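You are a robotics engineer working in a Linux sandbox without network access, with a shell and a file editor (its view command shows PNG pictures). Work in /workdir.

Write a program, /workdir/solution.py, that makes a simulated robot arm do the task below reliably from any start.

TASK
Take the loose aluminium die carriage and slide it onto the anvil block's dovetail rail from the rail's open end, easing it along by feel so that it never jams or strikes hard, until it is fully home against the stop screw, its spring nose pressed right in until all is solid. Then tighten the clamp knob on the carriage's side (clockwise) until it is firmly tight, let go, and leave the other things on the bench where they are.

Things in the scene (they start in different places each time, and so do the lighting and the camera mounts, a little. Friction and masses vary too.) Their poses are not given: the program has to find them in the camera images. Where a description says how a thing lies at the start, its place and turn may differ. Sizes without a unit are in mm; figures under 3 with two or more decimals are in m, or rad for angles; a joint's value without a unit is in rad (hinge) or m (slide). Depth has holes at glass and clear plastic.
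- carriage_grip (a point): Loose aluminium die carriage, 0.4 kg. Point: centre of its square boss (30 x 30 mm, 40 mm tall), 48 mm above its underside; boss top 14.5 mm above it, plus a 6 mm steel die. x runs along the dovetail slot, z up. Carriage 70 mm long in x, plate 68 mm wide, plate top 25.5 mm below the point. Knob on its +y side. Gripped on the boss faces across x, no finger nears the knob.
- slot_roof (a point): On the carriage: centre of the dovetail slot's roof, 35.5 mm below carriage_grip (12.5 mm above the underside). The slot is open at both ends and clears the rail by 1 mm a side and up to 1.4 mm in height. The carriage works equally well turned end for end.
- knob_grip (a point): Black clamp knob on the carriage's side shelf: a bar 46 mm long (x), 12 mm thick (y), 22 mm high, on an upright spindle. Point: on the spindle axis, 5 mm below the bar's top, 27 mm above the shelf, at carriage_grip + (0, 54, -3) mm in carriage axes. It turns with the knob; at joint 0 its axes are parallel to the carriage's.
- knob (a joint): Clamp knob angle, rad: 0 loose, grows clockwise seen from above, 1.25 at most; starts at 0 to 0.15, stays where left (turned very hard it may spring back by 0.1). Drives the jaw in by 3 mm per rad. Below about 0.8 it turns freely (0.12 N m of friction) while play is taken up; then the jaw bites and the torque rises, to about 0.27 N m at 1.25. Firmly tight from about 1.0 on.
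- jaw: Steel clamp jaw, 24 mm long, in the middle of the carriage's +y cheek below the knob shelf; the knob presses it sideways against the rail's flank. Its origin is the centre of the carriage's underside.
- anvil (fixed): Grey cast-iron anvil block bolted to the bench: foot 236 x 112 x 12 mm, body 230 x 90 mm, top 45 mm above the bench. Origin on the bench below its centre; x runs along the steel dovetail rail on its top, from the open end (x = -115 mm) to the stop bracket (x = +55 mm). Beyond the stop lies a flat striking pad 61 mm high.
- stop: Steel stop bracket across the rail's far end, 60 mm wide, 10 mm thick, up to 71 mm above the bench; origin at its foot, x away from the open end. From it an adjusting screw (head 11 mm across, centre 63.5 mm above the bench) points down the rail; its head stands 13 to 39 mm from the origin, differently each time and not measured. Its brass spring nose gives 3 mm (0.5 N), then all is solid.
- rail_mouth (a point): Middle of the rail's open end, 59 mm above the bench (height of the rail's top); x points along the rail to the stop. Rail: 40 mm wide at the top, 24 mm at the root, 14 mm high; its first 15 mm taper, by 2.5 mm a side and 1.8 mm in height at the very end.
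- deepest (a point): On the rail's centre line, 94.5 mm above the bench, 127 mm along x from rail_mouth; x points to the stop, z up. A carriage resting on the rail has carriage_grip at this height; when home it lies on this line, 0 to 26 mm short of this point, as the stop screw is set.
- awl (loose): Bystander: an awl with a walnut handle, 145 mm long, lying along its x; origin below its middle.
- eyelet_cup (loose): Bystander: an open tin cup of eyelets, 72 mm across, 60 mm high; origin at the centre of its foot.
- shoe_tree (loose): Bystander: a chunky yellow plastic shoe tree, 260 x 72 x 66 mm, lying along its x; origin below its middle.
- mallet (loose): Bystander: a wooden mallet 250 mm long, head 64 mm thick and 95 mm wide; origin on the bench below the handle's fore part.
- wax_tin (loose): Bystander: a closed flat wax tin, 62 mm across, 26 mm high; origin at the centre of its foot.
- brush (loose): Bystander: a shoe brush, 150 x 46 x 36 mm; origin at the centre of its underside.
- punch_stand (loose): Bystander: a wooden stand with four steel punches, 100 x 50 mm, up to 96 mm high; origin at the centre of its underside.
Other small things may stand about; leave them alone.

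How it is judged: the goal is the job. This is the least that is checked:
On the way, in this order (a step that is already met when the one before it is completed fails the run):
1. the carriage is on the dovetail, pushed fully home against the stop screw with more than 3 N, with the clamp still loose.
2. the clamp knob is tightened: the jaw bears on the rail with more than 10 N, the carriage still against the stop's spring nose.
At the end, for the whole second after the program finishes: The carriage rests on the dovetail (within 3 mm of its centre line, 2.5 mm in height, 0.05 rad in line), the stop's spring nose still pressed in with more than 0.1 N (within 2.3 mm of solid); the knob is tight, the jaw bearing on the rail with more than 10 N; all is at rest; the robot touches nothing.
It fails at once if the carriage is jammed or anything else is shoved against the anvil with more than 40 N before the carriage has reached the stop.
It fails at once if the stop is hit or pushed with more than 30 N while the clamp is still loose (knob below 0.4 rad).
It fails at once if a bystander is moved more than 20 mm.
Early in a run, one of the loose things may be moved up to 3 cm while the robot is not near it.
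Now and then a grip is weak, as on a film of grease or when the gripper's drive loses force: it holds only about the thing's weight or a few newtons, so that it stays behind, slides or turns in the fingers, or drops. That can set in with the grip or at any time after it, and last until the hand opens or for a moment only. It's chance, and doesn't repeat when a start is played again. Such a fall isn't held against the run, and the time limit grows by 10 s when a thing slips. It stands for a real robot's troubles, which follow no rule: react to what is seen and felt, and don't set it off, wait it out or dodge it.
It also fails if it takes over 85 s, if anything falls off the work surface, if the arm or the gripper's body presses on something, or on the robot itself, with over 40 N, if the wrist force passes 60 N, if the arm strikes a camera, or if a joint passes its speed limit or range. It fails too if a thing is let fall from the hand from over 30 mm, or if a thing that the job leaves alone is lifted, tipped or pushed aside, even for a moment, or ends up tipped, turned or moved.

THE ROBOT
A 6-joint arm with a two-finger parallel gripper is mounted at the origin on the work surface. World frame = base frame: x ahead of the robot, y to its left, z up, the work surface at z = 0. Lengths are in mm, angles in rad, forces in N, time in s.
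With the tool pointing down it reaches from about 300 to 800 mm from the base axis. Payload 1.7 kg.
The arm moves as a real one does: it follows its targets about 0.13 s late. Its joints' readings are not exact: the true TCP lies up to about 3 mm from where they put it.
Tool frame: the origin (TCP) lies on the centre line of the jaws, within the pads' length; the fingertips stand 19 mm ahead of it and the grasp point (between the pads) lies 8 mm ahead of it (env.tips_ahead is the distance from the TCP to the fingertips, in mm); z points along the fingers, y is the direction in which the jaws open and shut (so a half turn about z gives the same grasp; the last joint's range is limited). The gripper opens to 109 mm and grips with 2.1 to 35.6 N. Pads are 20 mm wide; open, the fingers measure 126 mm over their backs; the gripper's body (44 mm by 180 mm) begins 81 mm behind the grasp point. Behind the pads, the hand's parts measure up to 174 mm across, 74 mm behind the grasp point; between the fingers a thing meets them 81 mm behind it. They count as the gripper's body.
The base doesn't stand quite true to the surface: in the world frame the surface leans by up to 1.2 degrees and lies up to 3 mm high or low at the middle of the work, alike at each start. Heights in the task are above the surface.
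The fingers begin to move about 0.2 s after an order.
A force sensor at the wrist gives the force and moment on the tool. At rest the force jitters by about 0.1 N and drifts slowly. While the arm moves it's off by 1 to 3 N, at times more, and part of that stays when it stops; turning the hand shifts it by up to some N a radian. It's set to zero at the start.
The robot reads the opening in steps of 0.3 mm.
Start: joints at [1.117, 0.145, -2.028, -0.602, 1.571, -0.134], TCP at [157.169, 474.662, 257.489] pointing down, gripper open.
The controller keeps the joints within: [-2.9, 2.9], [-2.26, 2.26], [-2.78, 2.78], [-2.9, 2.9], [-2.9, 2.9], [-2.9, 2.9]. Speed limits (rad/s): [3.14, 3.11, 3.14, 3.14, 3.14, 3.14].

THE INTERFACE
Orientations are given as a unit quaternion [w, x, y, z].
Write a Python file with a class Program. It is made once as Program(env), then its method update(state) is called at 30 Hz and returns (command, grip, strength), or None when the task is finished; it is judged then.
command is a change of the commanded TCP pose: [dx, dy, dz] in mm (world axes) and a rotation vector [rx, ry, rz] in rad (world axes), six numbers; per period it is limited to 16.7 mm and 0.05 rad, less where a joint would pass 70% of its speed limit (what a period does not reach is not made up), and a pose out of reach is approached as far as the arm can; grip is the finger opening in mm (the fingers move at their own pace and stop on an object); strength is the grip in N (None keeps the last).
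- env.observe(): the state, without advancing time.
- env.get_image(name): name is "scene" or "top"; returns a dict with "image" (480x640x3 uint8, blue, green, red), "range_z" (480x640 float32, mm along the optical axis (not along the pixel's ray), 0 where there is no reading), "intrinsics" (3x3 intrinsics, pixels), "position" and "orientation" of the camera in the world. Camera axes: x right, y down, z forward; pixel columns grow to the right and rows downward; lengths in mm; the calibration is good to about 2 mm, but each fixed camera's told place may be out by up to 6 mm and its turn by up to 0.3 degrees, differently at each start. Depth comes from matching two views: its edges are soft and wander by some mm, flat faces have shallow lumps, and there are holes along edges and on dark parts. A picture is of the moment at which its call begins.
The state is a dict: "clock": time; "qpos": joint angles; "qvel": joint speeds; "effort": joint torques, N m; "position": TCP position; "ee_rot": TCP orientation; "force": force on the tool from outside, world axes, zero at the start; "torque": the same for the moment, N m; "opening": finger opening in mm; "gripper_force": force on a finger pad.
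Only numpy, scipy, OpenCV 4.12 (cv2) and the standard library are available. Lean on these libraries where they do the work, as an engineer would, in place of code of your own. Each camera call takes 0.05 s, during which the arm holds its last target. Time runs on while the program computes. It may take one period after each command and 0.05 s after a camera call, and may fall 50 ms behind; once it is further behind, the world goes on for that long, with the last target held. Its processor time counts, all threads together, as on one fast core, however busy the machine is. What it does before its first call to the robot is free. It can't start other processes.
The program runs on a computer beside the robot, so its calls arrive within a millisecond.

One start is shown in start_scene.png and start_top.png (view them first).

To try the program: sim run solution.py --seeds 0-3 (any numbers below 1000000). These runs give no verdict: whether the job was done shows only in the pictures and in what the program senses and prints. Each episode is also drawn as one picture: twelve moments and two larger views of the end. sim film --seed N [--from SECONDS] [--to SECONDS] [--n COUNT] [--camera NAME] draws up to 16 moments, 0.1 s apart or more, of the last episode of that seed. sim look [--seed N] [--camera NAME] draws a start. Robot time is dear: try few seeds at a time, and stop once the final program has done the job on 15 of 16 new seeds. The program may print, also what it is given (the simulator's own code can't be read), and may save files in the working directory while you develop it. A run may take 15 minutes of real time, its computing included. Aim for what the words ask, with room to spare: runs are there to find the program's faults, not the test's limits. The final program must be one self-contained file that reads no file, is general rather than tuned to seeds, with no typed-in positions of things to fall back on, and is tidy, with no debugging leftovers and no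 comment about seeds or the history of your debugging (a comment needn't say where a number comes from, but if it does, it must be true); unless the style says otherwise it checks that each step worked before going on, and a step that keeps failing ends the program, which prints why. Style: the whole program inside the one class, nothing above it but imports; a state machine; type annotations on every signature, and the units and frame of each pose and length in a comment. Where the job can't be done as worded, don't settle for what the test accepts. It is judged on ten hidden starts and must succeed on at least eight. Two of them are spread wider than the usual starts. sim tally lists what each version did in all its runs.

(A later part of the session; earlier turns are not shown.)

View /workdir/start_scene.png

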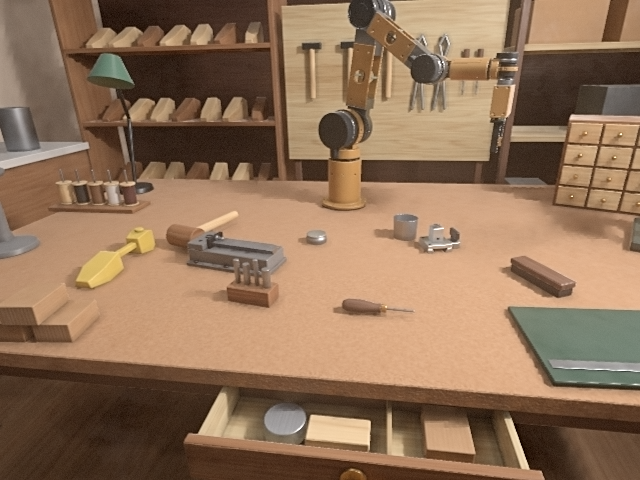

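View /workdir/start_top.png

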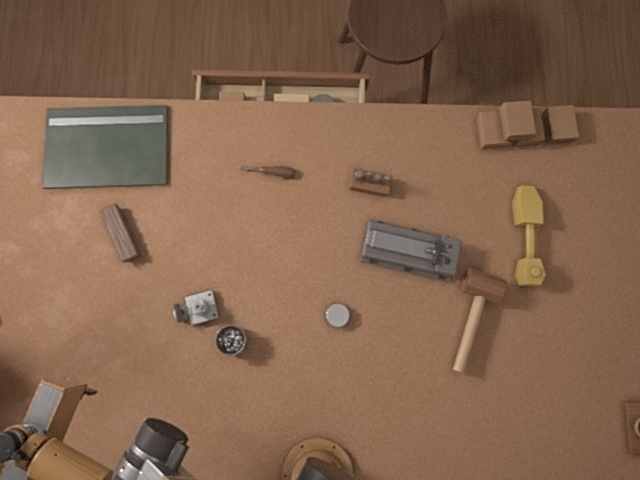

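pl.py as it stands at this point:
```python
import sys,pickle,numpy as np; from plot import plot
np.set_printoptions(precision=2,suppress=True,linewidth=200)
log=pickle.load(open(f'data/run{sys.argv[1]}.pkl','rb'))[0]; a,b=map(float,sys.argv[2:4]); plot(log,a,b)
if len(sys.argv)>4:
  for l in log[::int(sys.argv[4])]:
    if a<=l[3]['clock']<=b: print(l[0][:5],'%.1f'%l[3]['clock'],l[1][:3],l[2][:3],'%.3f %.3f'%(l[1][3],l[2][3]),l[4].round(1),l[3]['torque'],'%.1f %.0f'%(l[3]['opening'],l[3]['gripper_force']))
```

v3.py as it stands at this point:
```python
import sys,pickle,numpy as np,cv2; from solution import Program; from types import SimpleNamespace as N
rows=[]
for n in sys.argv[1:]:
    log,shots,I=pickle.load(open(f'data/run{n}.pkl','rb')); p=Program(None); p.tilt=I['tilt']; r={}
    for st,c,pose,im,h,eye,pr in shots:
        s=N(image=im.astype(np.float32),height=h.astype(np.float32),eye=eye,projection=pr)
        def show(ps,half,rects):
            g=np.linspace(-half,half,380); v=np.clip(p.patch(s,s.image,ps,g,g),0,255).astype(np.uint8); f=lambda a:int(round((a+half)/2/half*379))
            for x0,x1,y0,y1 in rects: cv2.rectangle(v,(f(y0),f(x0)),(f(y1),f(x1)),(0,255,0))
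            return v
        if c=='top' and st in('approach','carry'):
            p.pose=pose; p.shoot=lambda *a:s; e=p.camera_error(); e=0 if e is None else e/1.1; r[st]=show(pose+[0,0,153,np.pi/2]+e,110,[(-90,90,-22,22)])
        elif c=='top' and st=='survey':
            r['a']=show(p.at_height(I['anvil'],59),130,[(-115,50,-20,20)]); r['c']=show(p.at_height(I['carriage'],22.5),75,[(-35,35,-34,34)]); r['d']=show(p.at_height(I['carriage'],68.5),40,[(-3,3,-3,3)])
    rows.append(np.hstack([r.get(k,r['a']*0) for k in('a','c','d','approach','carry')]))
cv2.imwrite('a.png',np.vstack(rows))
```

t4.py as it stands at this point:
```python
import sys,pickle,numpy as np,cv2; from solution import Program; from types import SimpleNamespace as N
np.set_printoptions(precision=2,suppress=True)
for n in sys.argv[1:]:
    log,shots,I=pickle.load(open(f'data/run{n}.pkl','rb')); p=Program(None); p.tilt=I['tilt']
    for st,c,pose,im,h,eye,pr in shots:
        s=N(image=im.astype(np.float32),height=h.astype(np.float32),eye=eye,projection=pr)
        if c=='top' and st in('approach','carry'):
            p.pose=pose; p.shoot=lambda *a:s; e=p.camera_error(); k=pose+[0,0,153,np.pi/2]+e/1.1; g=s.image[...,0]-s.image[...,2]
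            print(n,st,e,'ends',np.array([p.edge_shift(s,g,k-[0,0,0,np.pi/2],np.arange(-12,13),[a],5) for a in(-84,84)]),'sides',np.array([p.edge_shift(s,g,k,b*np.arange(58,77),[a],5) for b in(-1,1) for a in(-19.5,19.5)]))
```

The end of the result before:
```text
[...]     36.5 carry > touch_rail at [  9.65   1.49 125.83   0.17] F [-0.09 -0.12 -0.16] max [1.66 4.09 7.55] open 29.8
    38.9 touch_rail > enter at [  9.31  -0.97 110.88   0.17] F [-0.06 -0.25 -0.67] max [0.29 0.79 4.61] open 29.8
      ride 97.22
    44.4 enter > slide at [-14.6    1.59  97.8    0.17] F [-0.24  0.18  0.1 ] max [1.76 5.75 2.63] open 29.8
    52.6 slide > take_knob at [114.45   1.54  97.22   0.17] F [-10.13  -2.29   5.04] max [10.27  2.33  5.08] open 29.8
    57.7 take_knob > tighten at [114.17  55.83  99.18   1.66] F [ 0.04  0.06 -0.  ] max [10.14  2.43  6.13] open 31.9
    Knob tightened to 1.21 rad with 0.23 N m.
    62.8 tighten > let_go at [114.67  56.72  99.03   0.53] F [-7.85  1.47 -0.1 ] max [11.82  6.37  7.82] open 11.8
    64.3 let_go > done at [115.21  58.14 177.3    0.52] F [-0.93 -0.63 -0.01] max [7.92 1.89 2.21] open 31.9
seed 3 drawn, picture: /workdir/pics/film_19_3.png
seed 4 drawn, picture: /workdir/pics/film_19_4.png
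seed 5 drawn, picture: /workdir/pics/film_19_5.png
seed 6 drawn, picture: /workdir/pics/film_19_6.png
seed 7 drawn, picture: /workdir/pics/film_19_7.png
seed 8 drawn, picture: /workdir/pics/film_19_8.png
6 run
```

```bash
cd /workdir; python3 pl.py 8 13 25 4; echo; python3 pl.py 3 23 33 5; python3 v3.py 3 5 6 8; python3 t4.py 3 4 5 6 7 8;  sim film --seed 8 --from 13 --to 25 --n 12
```

View /workdir/a.png

```text
pick 13.0 [-173.42   81.38   50.  ] [-173.64   80.85   50.36] 1.418 1.418 [ 0.  0. -0.] [-0.   -0.01 -0.  ] 56.0 0
pick 13.2 [-173.42   81.38   50.  ] [-173.7    81.36   50.72] 1.418 1.418 [-0.1  0.1  0. ] [0. 0. 0.] 50.8 0
pick 13.3 [-173.42   81.38   50.  ] [-173.65   81.62   50.9 ] 1.418 1.418 [-0.1  5.1 -1.6] [ 1.16 -0.18  0.06] 31.3 3
pick 13.4 [-173.42   81.38   50.  ] [-173.75   81.62   50.9 ] 1.418 1.418 [-0.1 -0.4 -0.6] [-0.1   0.09  0.01] 29.8 36
pick 13.6 [-173.42   81.38   50.  ] [-173.75   81.62   50.9 ] 1.418 1.418 [-0.3 -0.3 -0.8] [-0.1   0.09  0.01] 29.8 36
pick 13.7 [-173.42   81.38   51.85] [-173.74   81.62   50.9 ] 1.418 1.418 [-0.2 -0.4 -0.7] [-0.1   0.08  0.01] 29.8 36
pick 13.8 [-173.42   81.38   58.13] [-173.76   81.61   50.92] 1.418 1.418 [-0.5  0.5 -2.3] [ 0.07  0.13 -0.  ] 29.8 36
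pick 13.9 [-173.42   81.38   65.36] [-173.61   80.79   54.03] 1.418 1.418 [-0.2 -0.3 -6.3] [-0.05 -0.1  -0.01] 29.8 36
pick 14.1 [-173.42   81.38   69.78] [-173.73   82.13   64.1 ] 1.418 1.418 [-0.6 -0.6 -5.3] [-0.03 -0.06 -0.  ] 29.8 36
pick 14.2 [-173.42   81.38   70.  ] [-173.78   82.85   70.93] 1.418 1.418 [-0.1  0.4 -4.8] [-0.02 -0.07 -0.  ] 29.8 36
pick 14.3 [-173.42   81.38   70.  ] [-173.74   82.56   71.59] 1.418 1.418 [-0.1 -0.2 -5.6] [-0.05 -0.08  0.  ] 29.8 36
pick 14.5 [-173.42   81.38   70.  ] [-173.73   82.44   71.48] 1.418 1.418 [-0.1  0.1 -5.5] [-0.03 -0.08  0.  ] 29.8 36
carry 14.6 [-173.42   81.38   69.63] [-173.73   82.42   71.45] 1.418 1.418 [-0.1  0.2 -5.5] [-0.03 -0.07 -0.  ] 29.8 36
carry 14.8 [-170.8    77.51   66.  ] [-173.7    82.18   71.27] 1.394 1.418 [-0.   0.2 -5.7] [-0.03 -0.08 -0.  ] 29.8 36
carry 14.9 [-160.93   63.14   66.  ] [-172.89   77.88   68.49] 1.302 1.395 [-3.2 -0.4 -8.9] [-0.44 -0.17  0.01] 29.8 36
carry 15.0 [-146.56   43.97   66.6 ] [-164.79   62.56   62.64] 1.172 1.316 [-0.1 -0.2 -5.2] [-0.01 -0.03  0.01] 29.8 36
carry 15.2 [-130.36   26.28   84.65] [-151.29   44.34   63.83] 1.035 1.197 [-0.7  0.6 -7.2] [-0.01 -0.04 -0.  ] 29.8 36
carry 15.3 [-109.82   10.37  105.02] [-135.14   25.87   77.1 ] 0.879 1.061 [-1.3  0.  -7.1] [-0.11 -0.02 -0.  ] 29.8 36
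carry 15.4 [-85.38  -0.48 125.27] [-115.52   13.13  100.77] 0.713 0.908 [-1.1  0.1 -5.2] [-0.03 -0.   -0.01] 29.8 36
carry 15.6 [-57.71  -5.19 127.23] [-91.72   2.34 121.55] 0.544 0.744 [-1.9 -0.6 -3.5] [-0.14  0.01 -0.02] 29.8 36
carry 15.7 [-31.02  -4.89 127.23] [-64.61  -2.52 129.41] 0.393 0.577 [-1.5  0.3 -4.3] [-0.11 -0.02 -0.02] 29.8 36
carry 15.8 [ -8.58  -2.56 127.23] [-37.73  -4.4  128.18] 0.272 0.424 [ 0.  -0.6 -5. ] [-0.05 -0.06 -0.03] 29.8 36
carry 15.9 [  6.63  -0.48 127.23] [-14.88  -4.99 127.75] 0.191 0.298 [-0.3 -0.5 -5.6] [-0.13 -0.05 -0.03] 29.8 36
carry 16.1 [ 10.   0. 125.] [  1.68  -2.52 128.57] 0.173 0.211 [ 0.  -0.4 -5.8] [-0.06 -0.1  -0.03] 29.8 36
carry 16.2 [ 10.   0. 125.] [  7.75  -1.6  126.39] 0.173 0.180 [-0.9 -0.5 -5.5] [-0.08 -0.04 -0.03] 29.8 36
carry 16.4 [ 10.   0. 125.] [  8.28  -1.23 124.98] 0.173 0.175 [-1.4 -0.5 -5.4] [-0.08  0.02 -0.02] 29.8 36
carry 16.5 [ 10.   0. 125.] [  8.76  -0.55 125.38] 0.173 0.174 [-1.6 -0.6 -5.3] [-0.07  0.01 -0.03] 29.8 36
touch 16.8 [ 10.25   2.02 124.26] [  9.7    1.99 125.45] 0.173 0.173 [-0.1  0.1  0.1] [-0.   -0.01 -0.  ] 29.8 36
touch 16.9 [ 10.17   1.39 121.68] [  9.81   2.04 124.92] 0.173 0.173 [ 0.  -0.1 -0. ] [-0.02 -0.   -0.  ] 29.8 36
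touch 17.0 [ 10.08   0.63 118.57] [ 10.22   3.38 124.07] 0.173 0.172 [ 0.1 -0.   0.2] [-0.01  0.01  0.  ] 29.8 36
touch 17.2 [ 10.01   0.08 116.34] [ 10.16   2.69 120.95] 0.173 0.172 [-0.2  0.2  0.4] [-0.01 -0.    0.  ] 29.8 36
touch 17.3 [ 10.    0.  115.6] [  9.81   0.89 117.57] 0.173 0.172 [ 0.1 -0.  -0.3] [-0.03  0.    0.  ] 29.8 36
touch 17.4 [ 10.    0.  114.8] [  9.75   0.58 116.64] 0.173 0.172 [0.1 0.2 0. ] [-0.   -0.    0.01] 29.8 36
touch 17.6 [ 10.   0. 114.] [  9.74   0.55 116.04] 0.173 0.172 [0.1 0.  0.1] [-0.    0.01  0.  ] 29.8 36
touch 17.7 [ 10.    0.  113.2] [  9.7    0.39 115.09] 0.173 0.172 [-0.1 -0.  -0.1] [-0.01 -0.    0.  ] 29.8 36
touch 17.8 [ 10.    0.  112.4] [  9.7    0.38 114.28] 0.173 0.172 [-0.  -0.2  1.5] [-0.01 -0.   -0.  ] 29.8 36
touch 18.0 [ 10.    0.  112.2] [  9.82   0.9  114.1 ] 0.173 0.172 [ 0.1 -0.1  4.2] [ 0.02 -0.02  0.  ] 29.8 36
touch 18.1 [ 10.    0.  116.7] [  9.86   1.05 114.03] 0.173 0.172 [-0.1 -0.2  5.6] [ 0.04 -0.04  0.  ] 29.8 36
touch 18.2 [ 10.    0.  121.2] [  9.59  -0.08 114.41] 0.173 0.172 [0.5 0.7 0.6] [ 0.09 -0.03  0.01] 29.8 36
set_d 18.4 [ 10.    0.  121.2] [  9.3   -1.32 118.78] 0.173 0.172 [0.1 0.  0.7] [ 0.01 -0.01  0.  ] 29.8 36
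set_d 18.5 [ 10.    0.  121.2] [  9.29  -1.4  120.59] 0.173 0.172 [0.1 0.2 0.1] [-0.   -0.01 -0.  ] 29.8 36
set_d 18.6 [ 10.     0.   124.75] [  9.4   -0.94 120.85] 0.173 0.172 [ 0.2  0.3 -0. ] [ 0.02 -0.   -0.  ] 29.8 36
set_d 18.8 [ 10.     0.   136.22] [  9.38  -1.03 123.28] 0.173 0.172 [ 0.4  0.1 -1. ] [-0.02  0.   -0.01] 29.8 36
set_d 18.9 [ 10.     0.   147.68] [  9.54  -0.36 134.33] 0.173 0.173 [ 0.2  0.2 -0.3] [-0.01  0.    0.01] 29.8 36
set_d 19.0 [  9.54   0.01 151.23] [  9.79   0.64 147.54] 0.173 0.173 [ 0.6 -0.2  0.8] [ 0.   -0.01  0.01] 29.8 36
set_d 19.2 [ -0.4    0.2  151.23] [  9.85   0.9  153.21] 0.173 0.173 [0.5 0.1 0.7] [ 0.02 -0.04  0.  ] 29.8 36
set_d 19.3 [-19.73   0.58 151.23] [  3.08   0.97 152.8 ] 0.173 0.168 [1.3 0.2 0.2] [-0.01 -0.13 -0.  ] 29.8 36
set_d 19.4 [-43.75   1.06 151.23] [-15.85   2.21 152.83] 0.173 0.170 [ 0.4 -0.   0.7] [ 0.   -0.05 -0.01] 29.8 36
set_d 19.6 [-67.78   1.53 151.23] [-39.99   2.76 152.89] 0.173 0.173 [ 0.2  0.4 -0.6] [ 0.01 -0.01  0.  ] 29.8 36
set_d 19.7 [-87.11   1.91 151.23] [-64.39   2.16 152.97] 0.173 0.174 [-1.2  0.3  0.8] [0.03 0.03 0.  ] 29.8 36
set_d 19.8 [-97.04   2.1  151.23] [-84.77   1.63 153.48] 0.173 0.175 [-0.7 -0.4  0.4] [-0.02  0.09  0.  ] 29.8 36
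set_d 20.0 [-97.5    2.11 147.47] [-96.07   2.41 153.53] 0.173 0.175 [-0.6 -0.1  0.3] [-0.01  0.11  0.01] 29.8 36
set_d 20.1 [-97.5    2.11 133.96] [-97.74   2.01 149.12] 0.173 0.173 [ 0.2 -0.7  0. ] [-0.14 -0.01  0.  ] 29.8 36
set_d 20.2 [-97.5    2.11 116.51] [-97.68   4.94 139.26] 0.173 0.172 [0.3 0.6 0.5] [ 0.04 -0.01  0.  ] 29.8 36
set_d 20.4 [-97.5    2.11 101.43] [-97.75   4.05 121.16] 0.173 0.172 [0.7 0.5 0.3] [-0.02 -0.    0.01] 29.8 36
set_d 20.5 [-97.5    2.11  95.  ] [-97.8    3.4  104.59] 0.173 0.172 [-0.4 -0.7 -0.3] [-0.01 -0.    0.01] 29.8 36
set_d 20.6 [-97.5    2.11  95.  ] [-97.84   2.57  95.71] 0.173 0.172 [ 0.1  0.1 -0.7] [-0.03 -0.   -0.01] 29.8 36
set_d 20.8 [-97.5    2.11  95.  ] [-97.76   2.91  95.77] 0.173 0.172 [0.1 0.  0.2] [ 0.02  0.   -0.  ] 29.8 36
set_d 20.9 [-97.5    2.11  95.  ] [-97.77   2.66  95.71] 0.173 0.172 [0.1 0.  0.1] [-0.01 -0.    0.  ] 29.8 36
set_d 21.0 [-97.5    2.11  94.65] [-97.77   2.45  95.62] 0.173 0.172 [ 0.  -0.2 -0.1] [-0.   -0.01 -0.  ] 29.8 36
set_d 21.2 [-97.5    2.11  93.19] [-97.77   2.56  95.8 ] 0.173 0.172 [ 0.2 -0.1 -0. ] [-0.01 -0.    0.01] 29.8 36
set_d 21.3 [-97.5    2.11  90.76] [-97.76   3.11  95.88] 0.173 0.172 [0.  0.  0.2] [ 0.01 -0.   -0.  ] 29.8 36
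set_d 21.4 [-97.5    2.11  87.53] [-97.77   2.79  92.94] 0.173 0.172 [-0.1  0.1 -0. ] [-0.01 -0.   -0.  ] 29.8 36
set_d 21.6 [-97.5    2.11  83.68] [-97.79   2.46  89.06] 0.173 0.172 [ 0.2 -0.2 -0.1] [-0.01 -0.    0.  ] 29.8 36
set_d 21.7 [-97.5    2.11  79.38] [-97.8    2.41  85.09] 0.173 0.172 [ 0.1 -0.3 -0.1] [ 0.   -0.    0.01] 29.8 36
set_d 21.8 [-97.5    2.11  74.82] [-97.81   2.38  80.81] 0.173 0.172 [-0.1 -0.1 -0.2] [ 0.01 -0.01  0.  ] 29.8 36
set_d 22.0 [-97.5    2.11  70.18] [-97.83   2.37  76.26] 0.173 0.172 [ 0.4 -0.1 -0.2] [-0.  0. -0.] 29.8 36
set_d 22.1 [-97.5    2.11  65.62] [-97.84   2.36  71.62] 0.173 0.172 [ 0.2 -0.4 -0.1] [-0.    0.    0.01] 29.8 36
set_d 22.2 [-97.5    2.11  61.32] [-97.85   2.32  67.03] 0.173 0.172 [ 0.1 -0.4  0. ] [-0. -0.  0.] 29.8 36
set_d 22.4 [-97.5    2.11  57.47] [-97.87   2.18  62.62] 0.173 0.172 [ 0.1  0.2 -0.3] [-0.   -0.01 -0.  ] 29.8 36
set_d 22.5 [-97.5    2.11  54.24] [-97.88   1.96  58.6 ] 0.173 0.172 [-0.  -0.1  0. ] [-0.07 -0.01 -0.  ] 29.8 36
set_d 22.6 [-97.88   2.13  57.94] [-97.89   2.    56.47] 0.173 0.172 [ 0.1 -0.1  1.8] [ 0.01 -0.   -0.  ] 29.8 6
set_d 22.8 [-97.88   2.13  57.94] [-97.88   2.16  56.89] 0.173 0.172 [ 0.4 -0.1  0.1] [-0.01  0.    0.01] 29.8 6
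set_d 22.9 [-97.81   2.13  56.49] [-97.88   2.04  57.59] 0.173 0.172 [ 0.3 -0.   0.3] [ 0. -0.  0.] 29.8 6
set_d 23.0 [-97.62   2.12  52.39] [-97.88   2.09  57.77] 0.173 0.172 [ 0.2 -0.2  0.3] [0.01 0.   0.  ] 29.8 6
set_d 23.2 [-97.5    2.11  50.  ] [-97.89   2.05  55.58] 0.173 0.172 [ 0.2 -0.8  3.1] [ 0.03 -0.    0.  ] 29.8 6
withd 23.3 [-97.5    2.11  50.  ] [-97.98   3.77  54.06] 0.173 0.173 [ 0.6 -4.7 20.2] [-0.47  0.18  0.03] 29.8 36
withd 23.4 [-97.5    2.11  50.  ] [-97.99   3.78  53.46] 0.173 0.173 [ 0.3 -0.1  5.5] [ 0.09 -0.03 -0.  ] 31.6 0
withd 23.6 [-97.5    2.11  50.  ] [-98.01   3.27  52.28] 0.173 0.173 [0.3 0.  5.4] [ 0.09 -0.01  0.  ] 49.4 0
withd 23.7 [-97.5    2.11  54.06] [-98.02   3.02  51.74] 0.173 0.173 [ 0.2 -0.2  5. ] [ 0.07 -0.01 -0.  ] 55.7 0
withd 23.8 [-97.5    2.11  69.63] [-98.04   1.42  51.59] 0.173 0.173 [0.5 0.  3.7] [0.07 0.   0.  ] 56.0 0
withd 24.0 [-97.5    2.11  92.41] [-98.     1.78  64.92] 0.173 0.173 [ 0.1 -0.2  4.8] [ 0.09 -0.01 -0.  ] 56.0 0
withd 24.1 [-97.5    2.11 117.59] [-97.94   1.44  86.86] 0.173 0.173 [ 0.6 -0.2  5.2] [ 0.09 -0.01 -0.  ] 56.0 0
withd 24.2 [-97.5    2.11 140.37] [-97.88   1.22 111.78] 0.173 0.173 [-0.3  0.3  4.9] [ 0.08 -0.01 -0.  ] 56.0 0
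withd 24.4 [-97.5    2.11 155.94] [-97.81   1.86 135.82] 0.173 0.173 [-0.3 -0.3  5.3] [ 0.08 -0.01  0.  ] 56.0 0
withd 24.5 [-97.89   1.84 160.1 ] [-97.76   2.25 153.37] 0.174 0.173 [-0.2 -0.1  5.6] [ 0.09 -0.01  0.  ] 56.0 0
withd 24.6 [-106.73   -4.43  162.43] [-98.3    1.88 160.01] 0.199 0.174 [ 0.3 -0.1  5. ] [ 0.07 -0.03  0.  ] 56.0 0
withd 24.8 [-125.81  -17.97  167.47] [-105.6    -1.46  162.9 ] 0.252 0.194 [ 1.2 -0.1  5.1] [ 0.13 -0.04  0.  ] 56.0 0
withd 24.9 [-153.29  -37.45  174.72] [-123.44  -15.1   166.92] 0.330 0.244 [0.9 0.3 5.6] [ 0.1  -0.04 -0.  ] 56.0 0

enter 23.1 [-49.    0.  106.9] [-49.48  -0.15 112.71] 0.053 0.053 [-0.2  0.  -0.1] [ 0.01 -0.01 -0.01] 29.8 35
enter 23.3 [-49.     0.   100.86] [-49.62   1.81 107.82] 0.053 0.053 [-0.3  0.4  0.2] [ 0.04  0.   -0.  ] 29.8 35
enter 23.4 [-49.     0.    97.51] [-49.53   0.68 101.26] 0.053 0.053 [-0.1  0.2 -0.6] [-0.   -0.01 -0.  ] 29.8 35
enter 23.6 [-49.     0.    97.39] [-49.49   0.19  98.12] 0.053 0.053 [-0.2 -0.  -0.5] [-0.01 -0.01 -0.  ] 29.8 35
enter 23.8 [-49.     0.    97.39] [-49.5    0.34  98.23] 0.053 0.053 [-0.3  0.1 -0.1] [ 0.  0. -0.] 29.8 35
enter 23.9 [-48.42  -0.23  96.6 ] [-49.49   0.23  98.19] 0.053 0.053 [-0.1 -0.1  0.1] [ 0. -0.  0.] 29.8 35
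enter 24.1 [-46.89  -0.23  96.6 ] [-49.48   0.13  98.13] 0.053 0.053 [0.  0.1 0.1] [ 0.01 -0.   -0.  ] 29.8 35
enter 24.3 [-45.05  -0.23  96.6 ] [-47.95  -0.2   97.54] 0.053 0.053 [-0.1 -0.1  0. ] [ 0. -0. -0.] 29.8 35
enter 24.4 [-43.22  -0.23  96.6 ] [-45.55  -0.08  97.4 ] 0.053 0.052 [ 0.  -0.2  0.2] [ 0. -0. -0.] 29.8 35
enter 24.6 [-41.39  -0.23  96.6 ] [-43.47  -0.11  97.22] 0.053 0.052 [0.1 0.1 0.3] [ 0. -0. -0.] 29.8 35
enter 24.8 [-39.55  -0.23  96.6 ] [-41.57  -0.17  97.04] 0.053 0.052 [ 0.3 -0.1  0.1] [ 0.   -0.01 -0.  ] 29.8 35
enter 24.9 [-37.72  -0.23  96.6 ] [-39.72  -0.24  96.86] 0.053 0.052 [ 0. -0. -0.] [-0. -0. -0.] 29.8 35
enter 25.1 [-35.89  -0.23  96.6 ] [-37.87  -0.3   96.7 ] 0.053 0.053 [-0.1  0.   0. ] [ 0.   -0.01  0.01] 29.8 35
enter 25.3 [-36.1   -0.23  96.6 ] [-37.45  -0.35  96.68] 0.053 0.054 [-7.4 -0.5  1. ] [-0.09  1.62  0.11] 29.8 35
enter 25.4 [-41.78  -0.23  96.6 ] [-37.42  -0.36  96.68] 0.053 0.054 [-7.5 -0.5  1.1] [-0.09  1.64  0.1 ] 29.8 35
enter 25.6 [-46.68  -0.23  96.6 ] [-40.23  -1.07  96.67] 0.053 0.050 [ 0.4 -0.   0.2] [ 0.01 -0.02 -0.  ] 29.8 35
enter 25.8 [-48.78   1.91  97.76] [-45.85  -0.07  97.85] 0.053 0.052 [-0.2 -0.1  0.6] [0.02 0.02 0.  ] 29.8 35
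enter 25.9 [-49.     2.16  97.89] [-48.55   1.82  98.11] 0.053 0.053 [0.1 0.2 0.2] [ 0.02  0.02 -0.  ] 29.8 35
enter 26.1 [-49.     2.16  97.89] [-49.1    2.05  98.  ] 0.053 0.053 [-0.  -0.1 -0.3] [-0.   -0.01 -0.  ] 29.8 35
enter 26.3 [-48.77   2.25  97.76] [-49.14   2.07  98.03] 0.053 0.053 [-0.   0.1  0.2] [-0.   -0.    0.01] 29.8 35
enter 26.4 [-47.24   2.25  97.76] [-49.17   2.3   98.46] 0.053 0.053 [ 0.1 -0.   0.1] [-0. -0. -0.] 29.8 35
enter 26.6 [-45.4    2.25  97.76] [-49.07   2.4   98.64] 0.053 0.054 [-0.2  0.   0.2] [-0.01  0.05  0.  ] 29.8 35
enter 26.8 [-43.57   2.25  97.76] [-46.68   3.01  98.87] 0.053 0.054 [0.2 0.1 0. ] [-0.   -0.01  0.  ] 29.8 35
enter 26.9 [-41.74   2.25  97.76] [-44.15   3.6   99.04] 0.053 0.053 [0.  0.4 0.4] [ 0.05 -0.   -0.  ] 29.8 35
enter 27.1 [-39.9    2.25  97.76] [-42.05   2.47  98.27] 0.053 0.052 [ 0.1 -0.1  0.1] [-0.01 -0.01 -0.  ] 29.8 35
enter 27.3 [-38.07   2.25  97.76] [-40.13   2.32  98.3 ] 0.053 0.052 [ 0.  -0.1 -0.1] [ 0.01 -0.   -0.01] 29.8 35
enter 27.4 [-36.24   2.25  97.76] [-38.27   2.39  98.45] 0.053 0.052 [ 0.1 -0.1  0. ] [ 0.  0. -0.] 29.8 35
enter 27.6 [-34.8    2.25  97.76] [-37.31   2.36  98.55] 0.053 0.053 [-4.8 -0.5  0.4] [-0.12  1.08  0.05] 29.8 35
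enter 27.8 [-38.24   2.25  97.76] [-37.     2.31  98.62] 0.053 0.054 [-7.1 -0.6  0.6] [-0.13  1.62  0.08] 29.8 35
enter 27.9 [-44.26   2.25  97.76] [-37.66   2.1   98.62] 0.053 0.051 [-0.4  0.5 -0.3] [0.04 0.15 0.01] 29.8 35
enter 28.1 [-46.85   2.52  97.83] [-43.24   1.7   99.08] 0.053 0.051 [ 0.2 -0.1 -0.1] [-0.03  0.02 -0.  ] 29.8 35
enter 28.3 [-49.     4.84  98.39] [-47.19   3.73 100.3 ] 0.053 0.052 [ 0.4 -0.2 -0.2] [-0.03  0.   -0.  ] 29.8 35
enter 28.4 [-49.     4.84  98.39] [-49.21   5.74 101.01] 0.053 0.053 [0.  0.3 0.5] [0.01 0.01 0.  ] 29.8 35
enter 28.6 [-49.     4.84  98.39] [-49.32   5.24  99.9 ] 0.053 0.053 [ 0.   0.1 -0. ] [-0. -0.  0.] 29.8 35
enter 28.8 [-48.21   4.56  97.27] [-49.27   5.08  99.34] 0.053 0.053 [-0.1  0.1  0.5] [ 0.02  0.   -0.  ] 29.8 35
enter 28.9 [-46.39   4.56  97.27] [-49.22   4.41  97.59] 0.053 0.053 [ 0.1 -0.1 -0.1] [-0. -0.  0.] 29.8 35
enter 29.1 [-44.56   4.56  97.27] [-48.17   4.97  97.85] 0.053 0.054 [ 0.  -0.   0.3] [0.01 0.02 0.  ] 29.8 35
enter 29.3 [-42.72   4.56  97.27] [-45.44   5.45  98.07] 0.053 0.053 [-0.  -0.1  0.3] [ 0.  0. -0.] 29.8 35
enter 29.4 [-40.89   4.56  97.27] [-43.08   4.8   97.58] 0.053 0.053 [-0.1 -0.   0.3] [0.   0.01 0.  ] 29.8 35
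enter 29.6 [-39.06   4.56  97.27] [-41.08   4.59  97.34] 0.053 0.052 [-0.1  0.1  0.2] [0.01 0.01 0.  ] 29.8 35
enter 29.8 [-37.22   4.56  97.27] [-39.19   4.45  97.14] 0.053 0.052 [-0.1  0.1  0.2] [ 0.01  0.01 -0.  ] 29.8 35
enter 29.9 [-35.39   4.56  97.27] [-37.33   4.35  96.96] 0.053 0.053 [0.2 0.3 0.4] [0.   0.01 0.  ] 29.8 35
enter 30.1 [-33.56   4.56  97.27] [-35.5    4.57  97.55] 0.053 0.053 [ 0.1 -0.   0.4] [0.01 0.01 0.  ] 29.8 35
enter 30.3 [-31.72   4.56  97.27] [-33.67   4.73  97.97] 0.053 0.053 [-0.  -0.2  0.3] [ 0.01  0.   -0.  ] 29.8 35
enter 30.4 [-29.89   4.56  97.27] [-31.83   4.74  98.04] 0.053 0.053 [0.3 0.1 0.1] [ 0.01  0.   -0.  ] 29.8 35
enter 30.6 [-28.06   4.56  97.27] [-30.04   4.76  98.08] 0.053 0.053 [ 0.1 -0.1  0.2] [0.   0.01 0.  ] 29.8 35
enter 30.8 [-26.22   4.56  97.27] [-28.22   4.76  98.08] 0.053 0.053 [ 0.  -0.1  0.2] [ 0.01 -0.   -0.  ] 29.8 35
enter 30.9 [-24.39   4.56  97.27] [-26.38   4.77  98.09] 0.053 0.053 [ 0.  -0.1  0.3] [0.01 0.   0.  ] 29.8 35
enter 31.1 [-22.56   4.56  97.27] [-24.64   4.82  98.13] 0.053 0.053 [-0.3  0.7 -0.3] [0.15 0.08 0.03] 29.8 35
enter 31.3 [-20.81   4.6   97.26] [-22.92   4.96  98.21] 0.053 0.053 [-0.9  1.7 -1.3] [0.42 0.21 0.07] 29.8 35
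enter 31.4 [-19.59   4.76  97.13] [-21.22   4.96  98.12] 0.053 0.053 [-0.8  2.7 -2.5] [0.61 0.27 0.1 ] 29.8 35
enter 31.6 [-18.41   4.91  96.97] [-19.97   4.99  98.05] 0.053 0.053 [-0.8  2.2 -2.3] [0.48 0.26 0.08] 29.8 35
enter 31.8 [-16.94   4.98  96.85] [-18.76   5.03  98.  ] 0.053 0.053 [-0.4  1.  -2. ] [0.26 0.23 0.04] 29.8 35
enter 31.9 [-15.27   4.98  96.75] [-17.24   5.06  97.96] 0.053 0.052 [-0.6  0.1 -1.9] [0.05 0.19 0.01] 29.8 35
enter 32.1 [-13.5    4.98  96.68] [-15.53   5.08  97.91] 0.053 0.052 [-0.5 -0.8 -1.5] [-0.12  0.16 -0.02] 29.8 35
slide 32.3 [-12.25   4.94  96.64] [-13.76   5.1   97.86] 0.053 0.052 [-0.4 -1.3 -1.3] [-0.27  0.13 -0.04] 29.8 35
slide 32.4 [-9.58  4.85 96.61] [-12.42   5.1   97.82] 0.053 0.053 [-0.4 -2.  -1. ] [-0.35  0.14 -0.05] 29.8 35
slide 32.6 [-5.09  4.74 96.58] [-9.59  5.08 97.73] 0.053 0.053 [-0.2 -1.7 -1.1] [-0.33  0.13 -0.05] 29.8 35
slide 32.8 [-0.42  4.69 96.58] [-5.03  5.08 97.56] 0.053 0.053 [-0.4 -1.4 -0.5] [-0.25  0.08 -0.03] 29.8 35
slide 32.9 [ 4.24  4.67 96.58] [-0.29  5.08 97.4 ] 0.053 0.052 [-0.  -0.7 -0.2] [-0.13  0.04 -0.01] 29.8 35
3 approach [1.2  0.67 0.   0.  ] ends [0.   0.75] sides [-3.   -5.    0.    0.75]
3 carry [1.37 0.07 0.   0.  ] ends [-0.75  0.75] sides [ 0.    0.25 -0.25 -0.25]
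4 approach [-4.88  1.85  0.    0.  ] ends [-0.5  -0.75] sides [ 0.5  -0.5  -1.5  -1.25]
4 carry [-3.2   0.82  0.    0.  ] ends [-0.25  0.25] sides [-0.5   1.5  -0.25 -0.25]
5 approach [1.92 3.66 0.   0.  ] ends [-1.75  0.75] sides [ 3.75  1.   -0.75  0.75]
5 carry [0.6  2.42 0.   0.  ] ends [-0.75  0.5 ] sides [ 0.5   0.75 -1.   -0.25]
6 approach [-4.32  2.44  0.    0.  ] ends [-0.25  0.75] sides [ 1.75 -0.25  0.25 -0.25]
6 carry [-1.84  1.23  0.    0.  ] ends [-0.25  0.25] sides [-1.    0.25  0.5   0.25]
7 approach [-3.45  2.78  0.    0.  ] ends [-0.75  0.25] sides [ 0.5  -0.25 -1.25  1.  ]
7 carry [-0.37  1.17  0.    0.  ] ends [-0.75  1.  ] sides [-1.   1.   0.   0.5]
8 approach [1.76 0.57 0.   0.  ] ends [-0.75  1.5 ] sides [ 0.25 -0.25 -2.5  -5.  ]
8 carry [2.21 0.11 0.   0.  ] ends [-0.5   0.75] sides [-0.75  1.25 -0.25  0.  ]
8 approach [1.04 0.46 0.   0.  ] ends [-1.25  1.  ] sides [-0.75  1.   -0.75  0.  ]
8 carry [ 2.26 -0.16  0.    0.  ] ends [-0.5   0.75] sides [-0.75  1.   -0.25  0.  ]
picture: /workdir/pics/part_0_8.png
```

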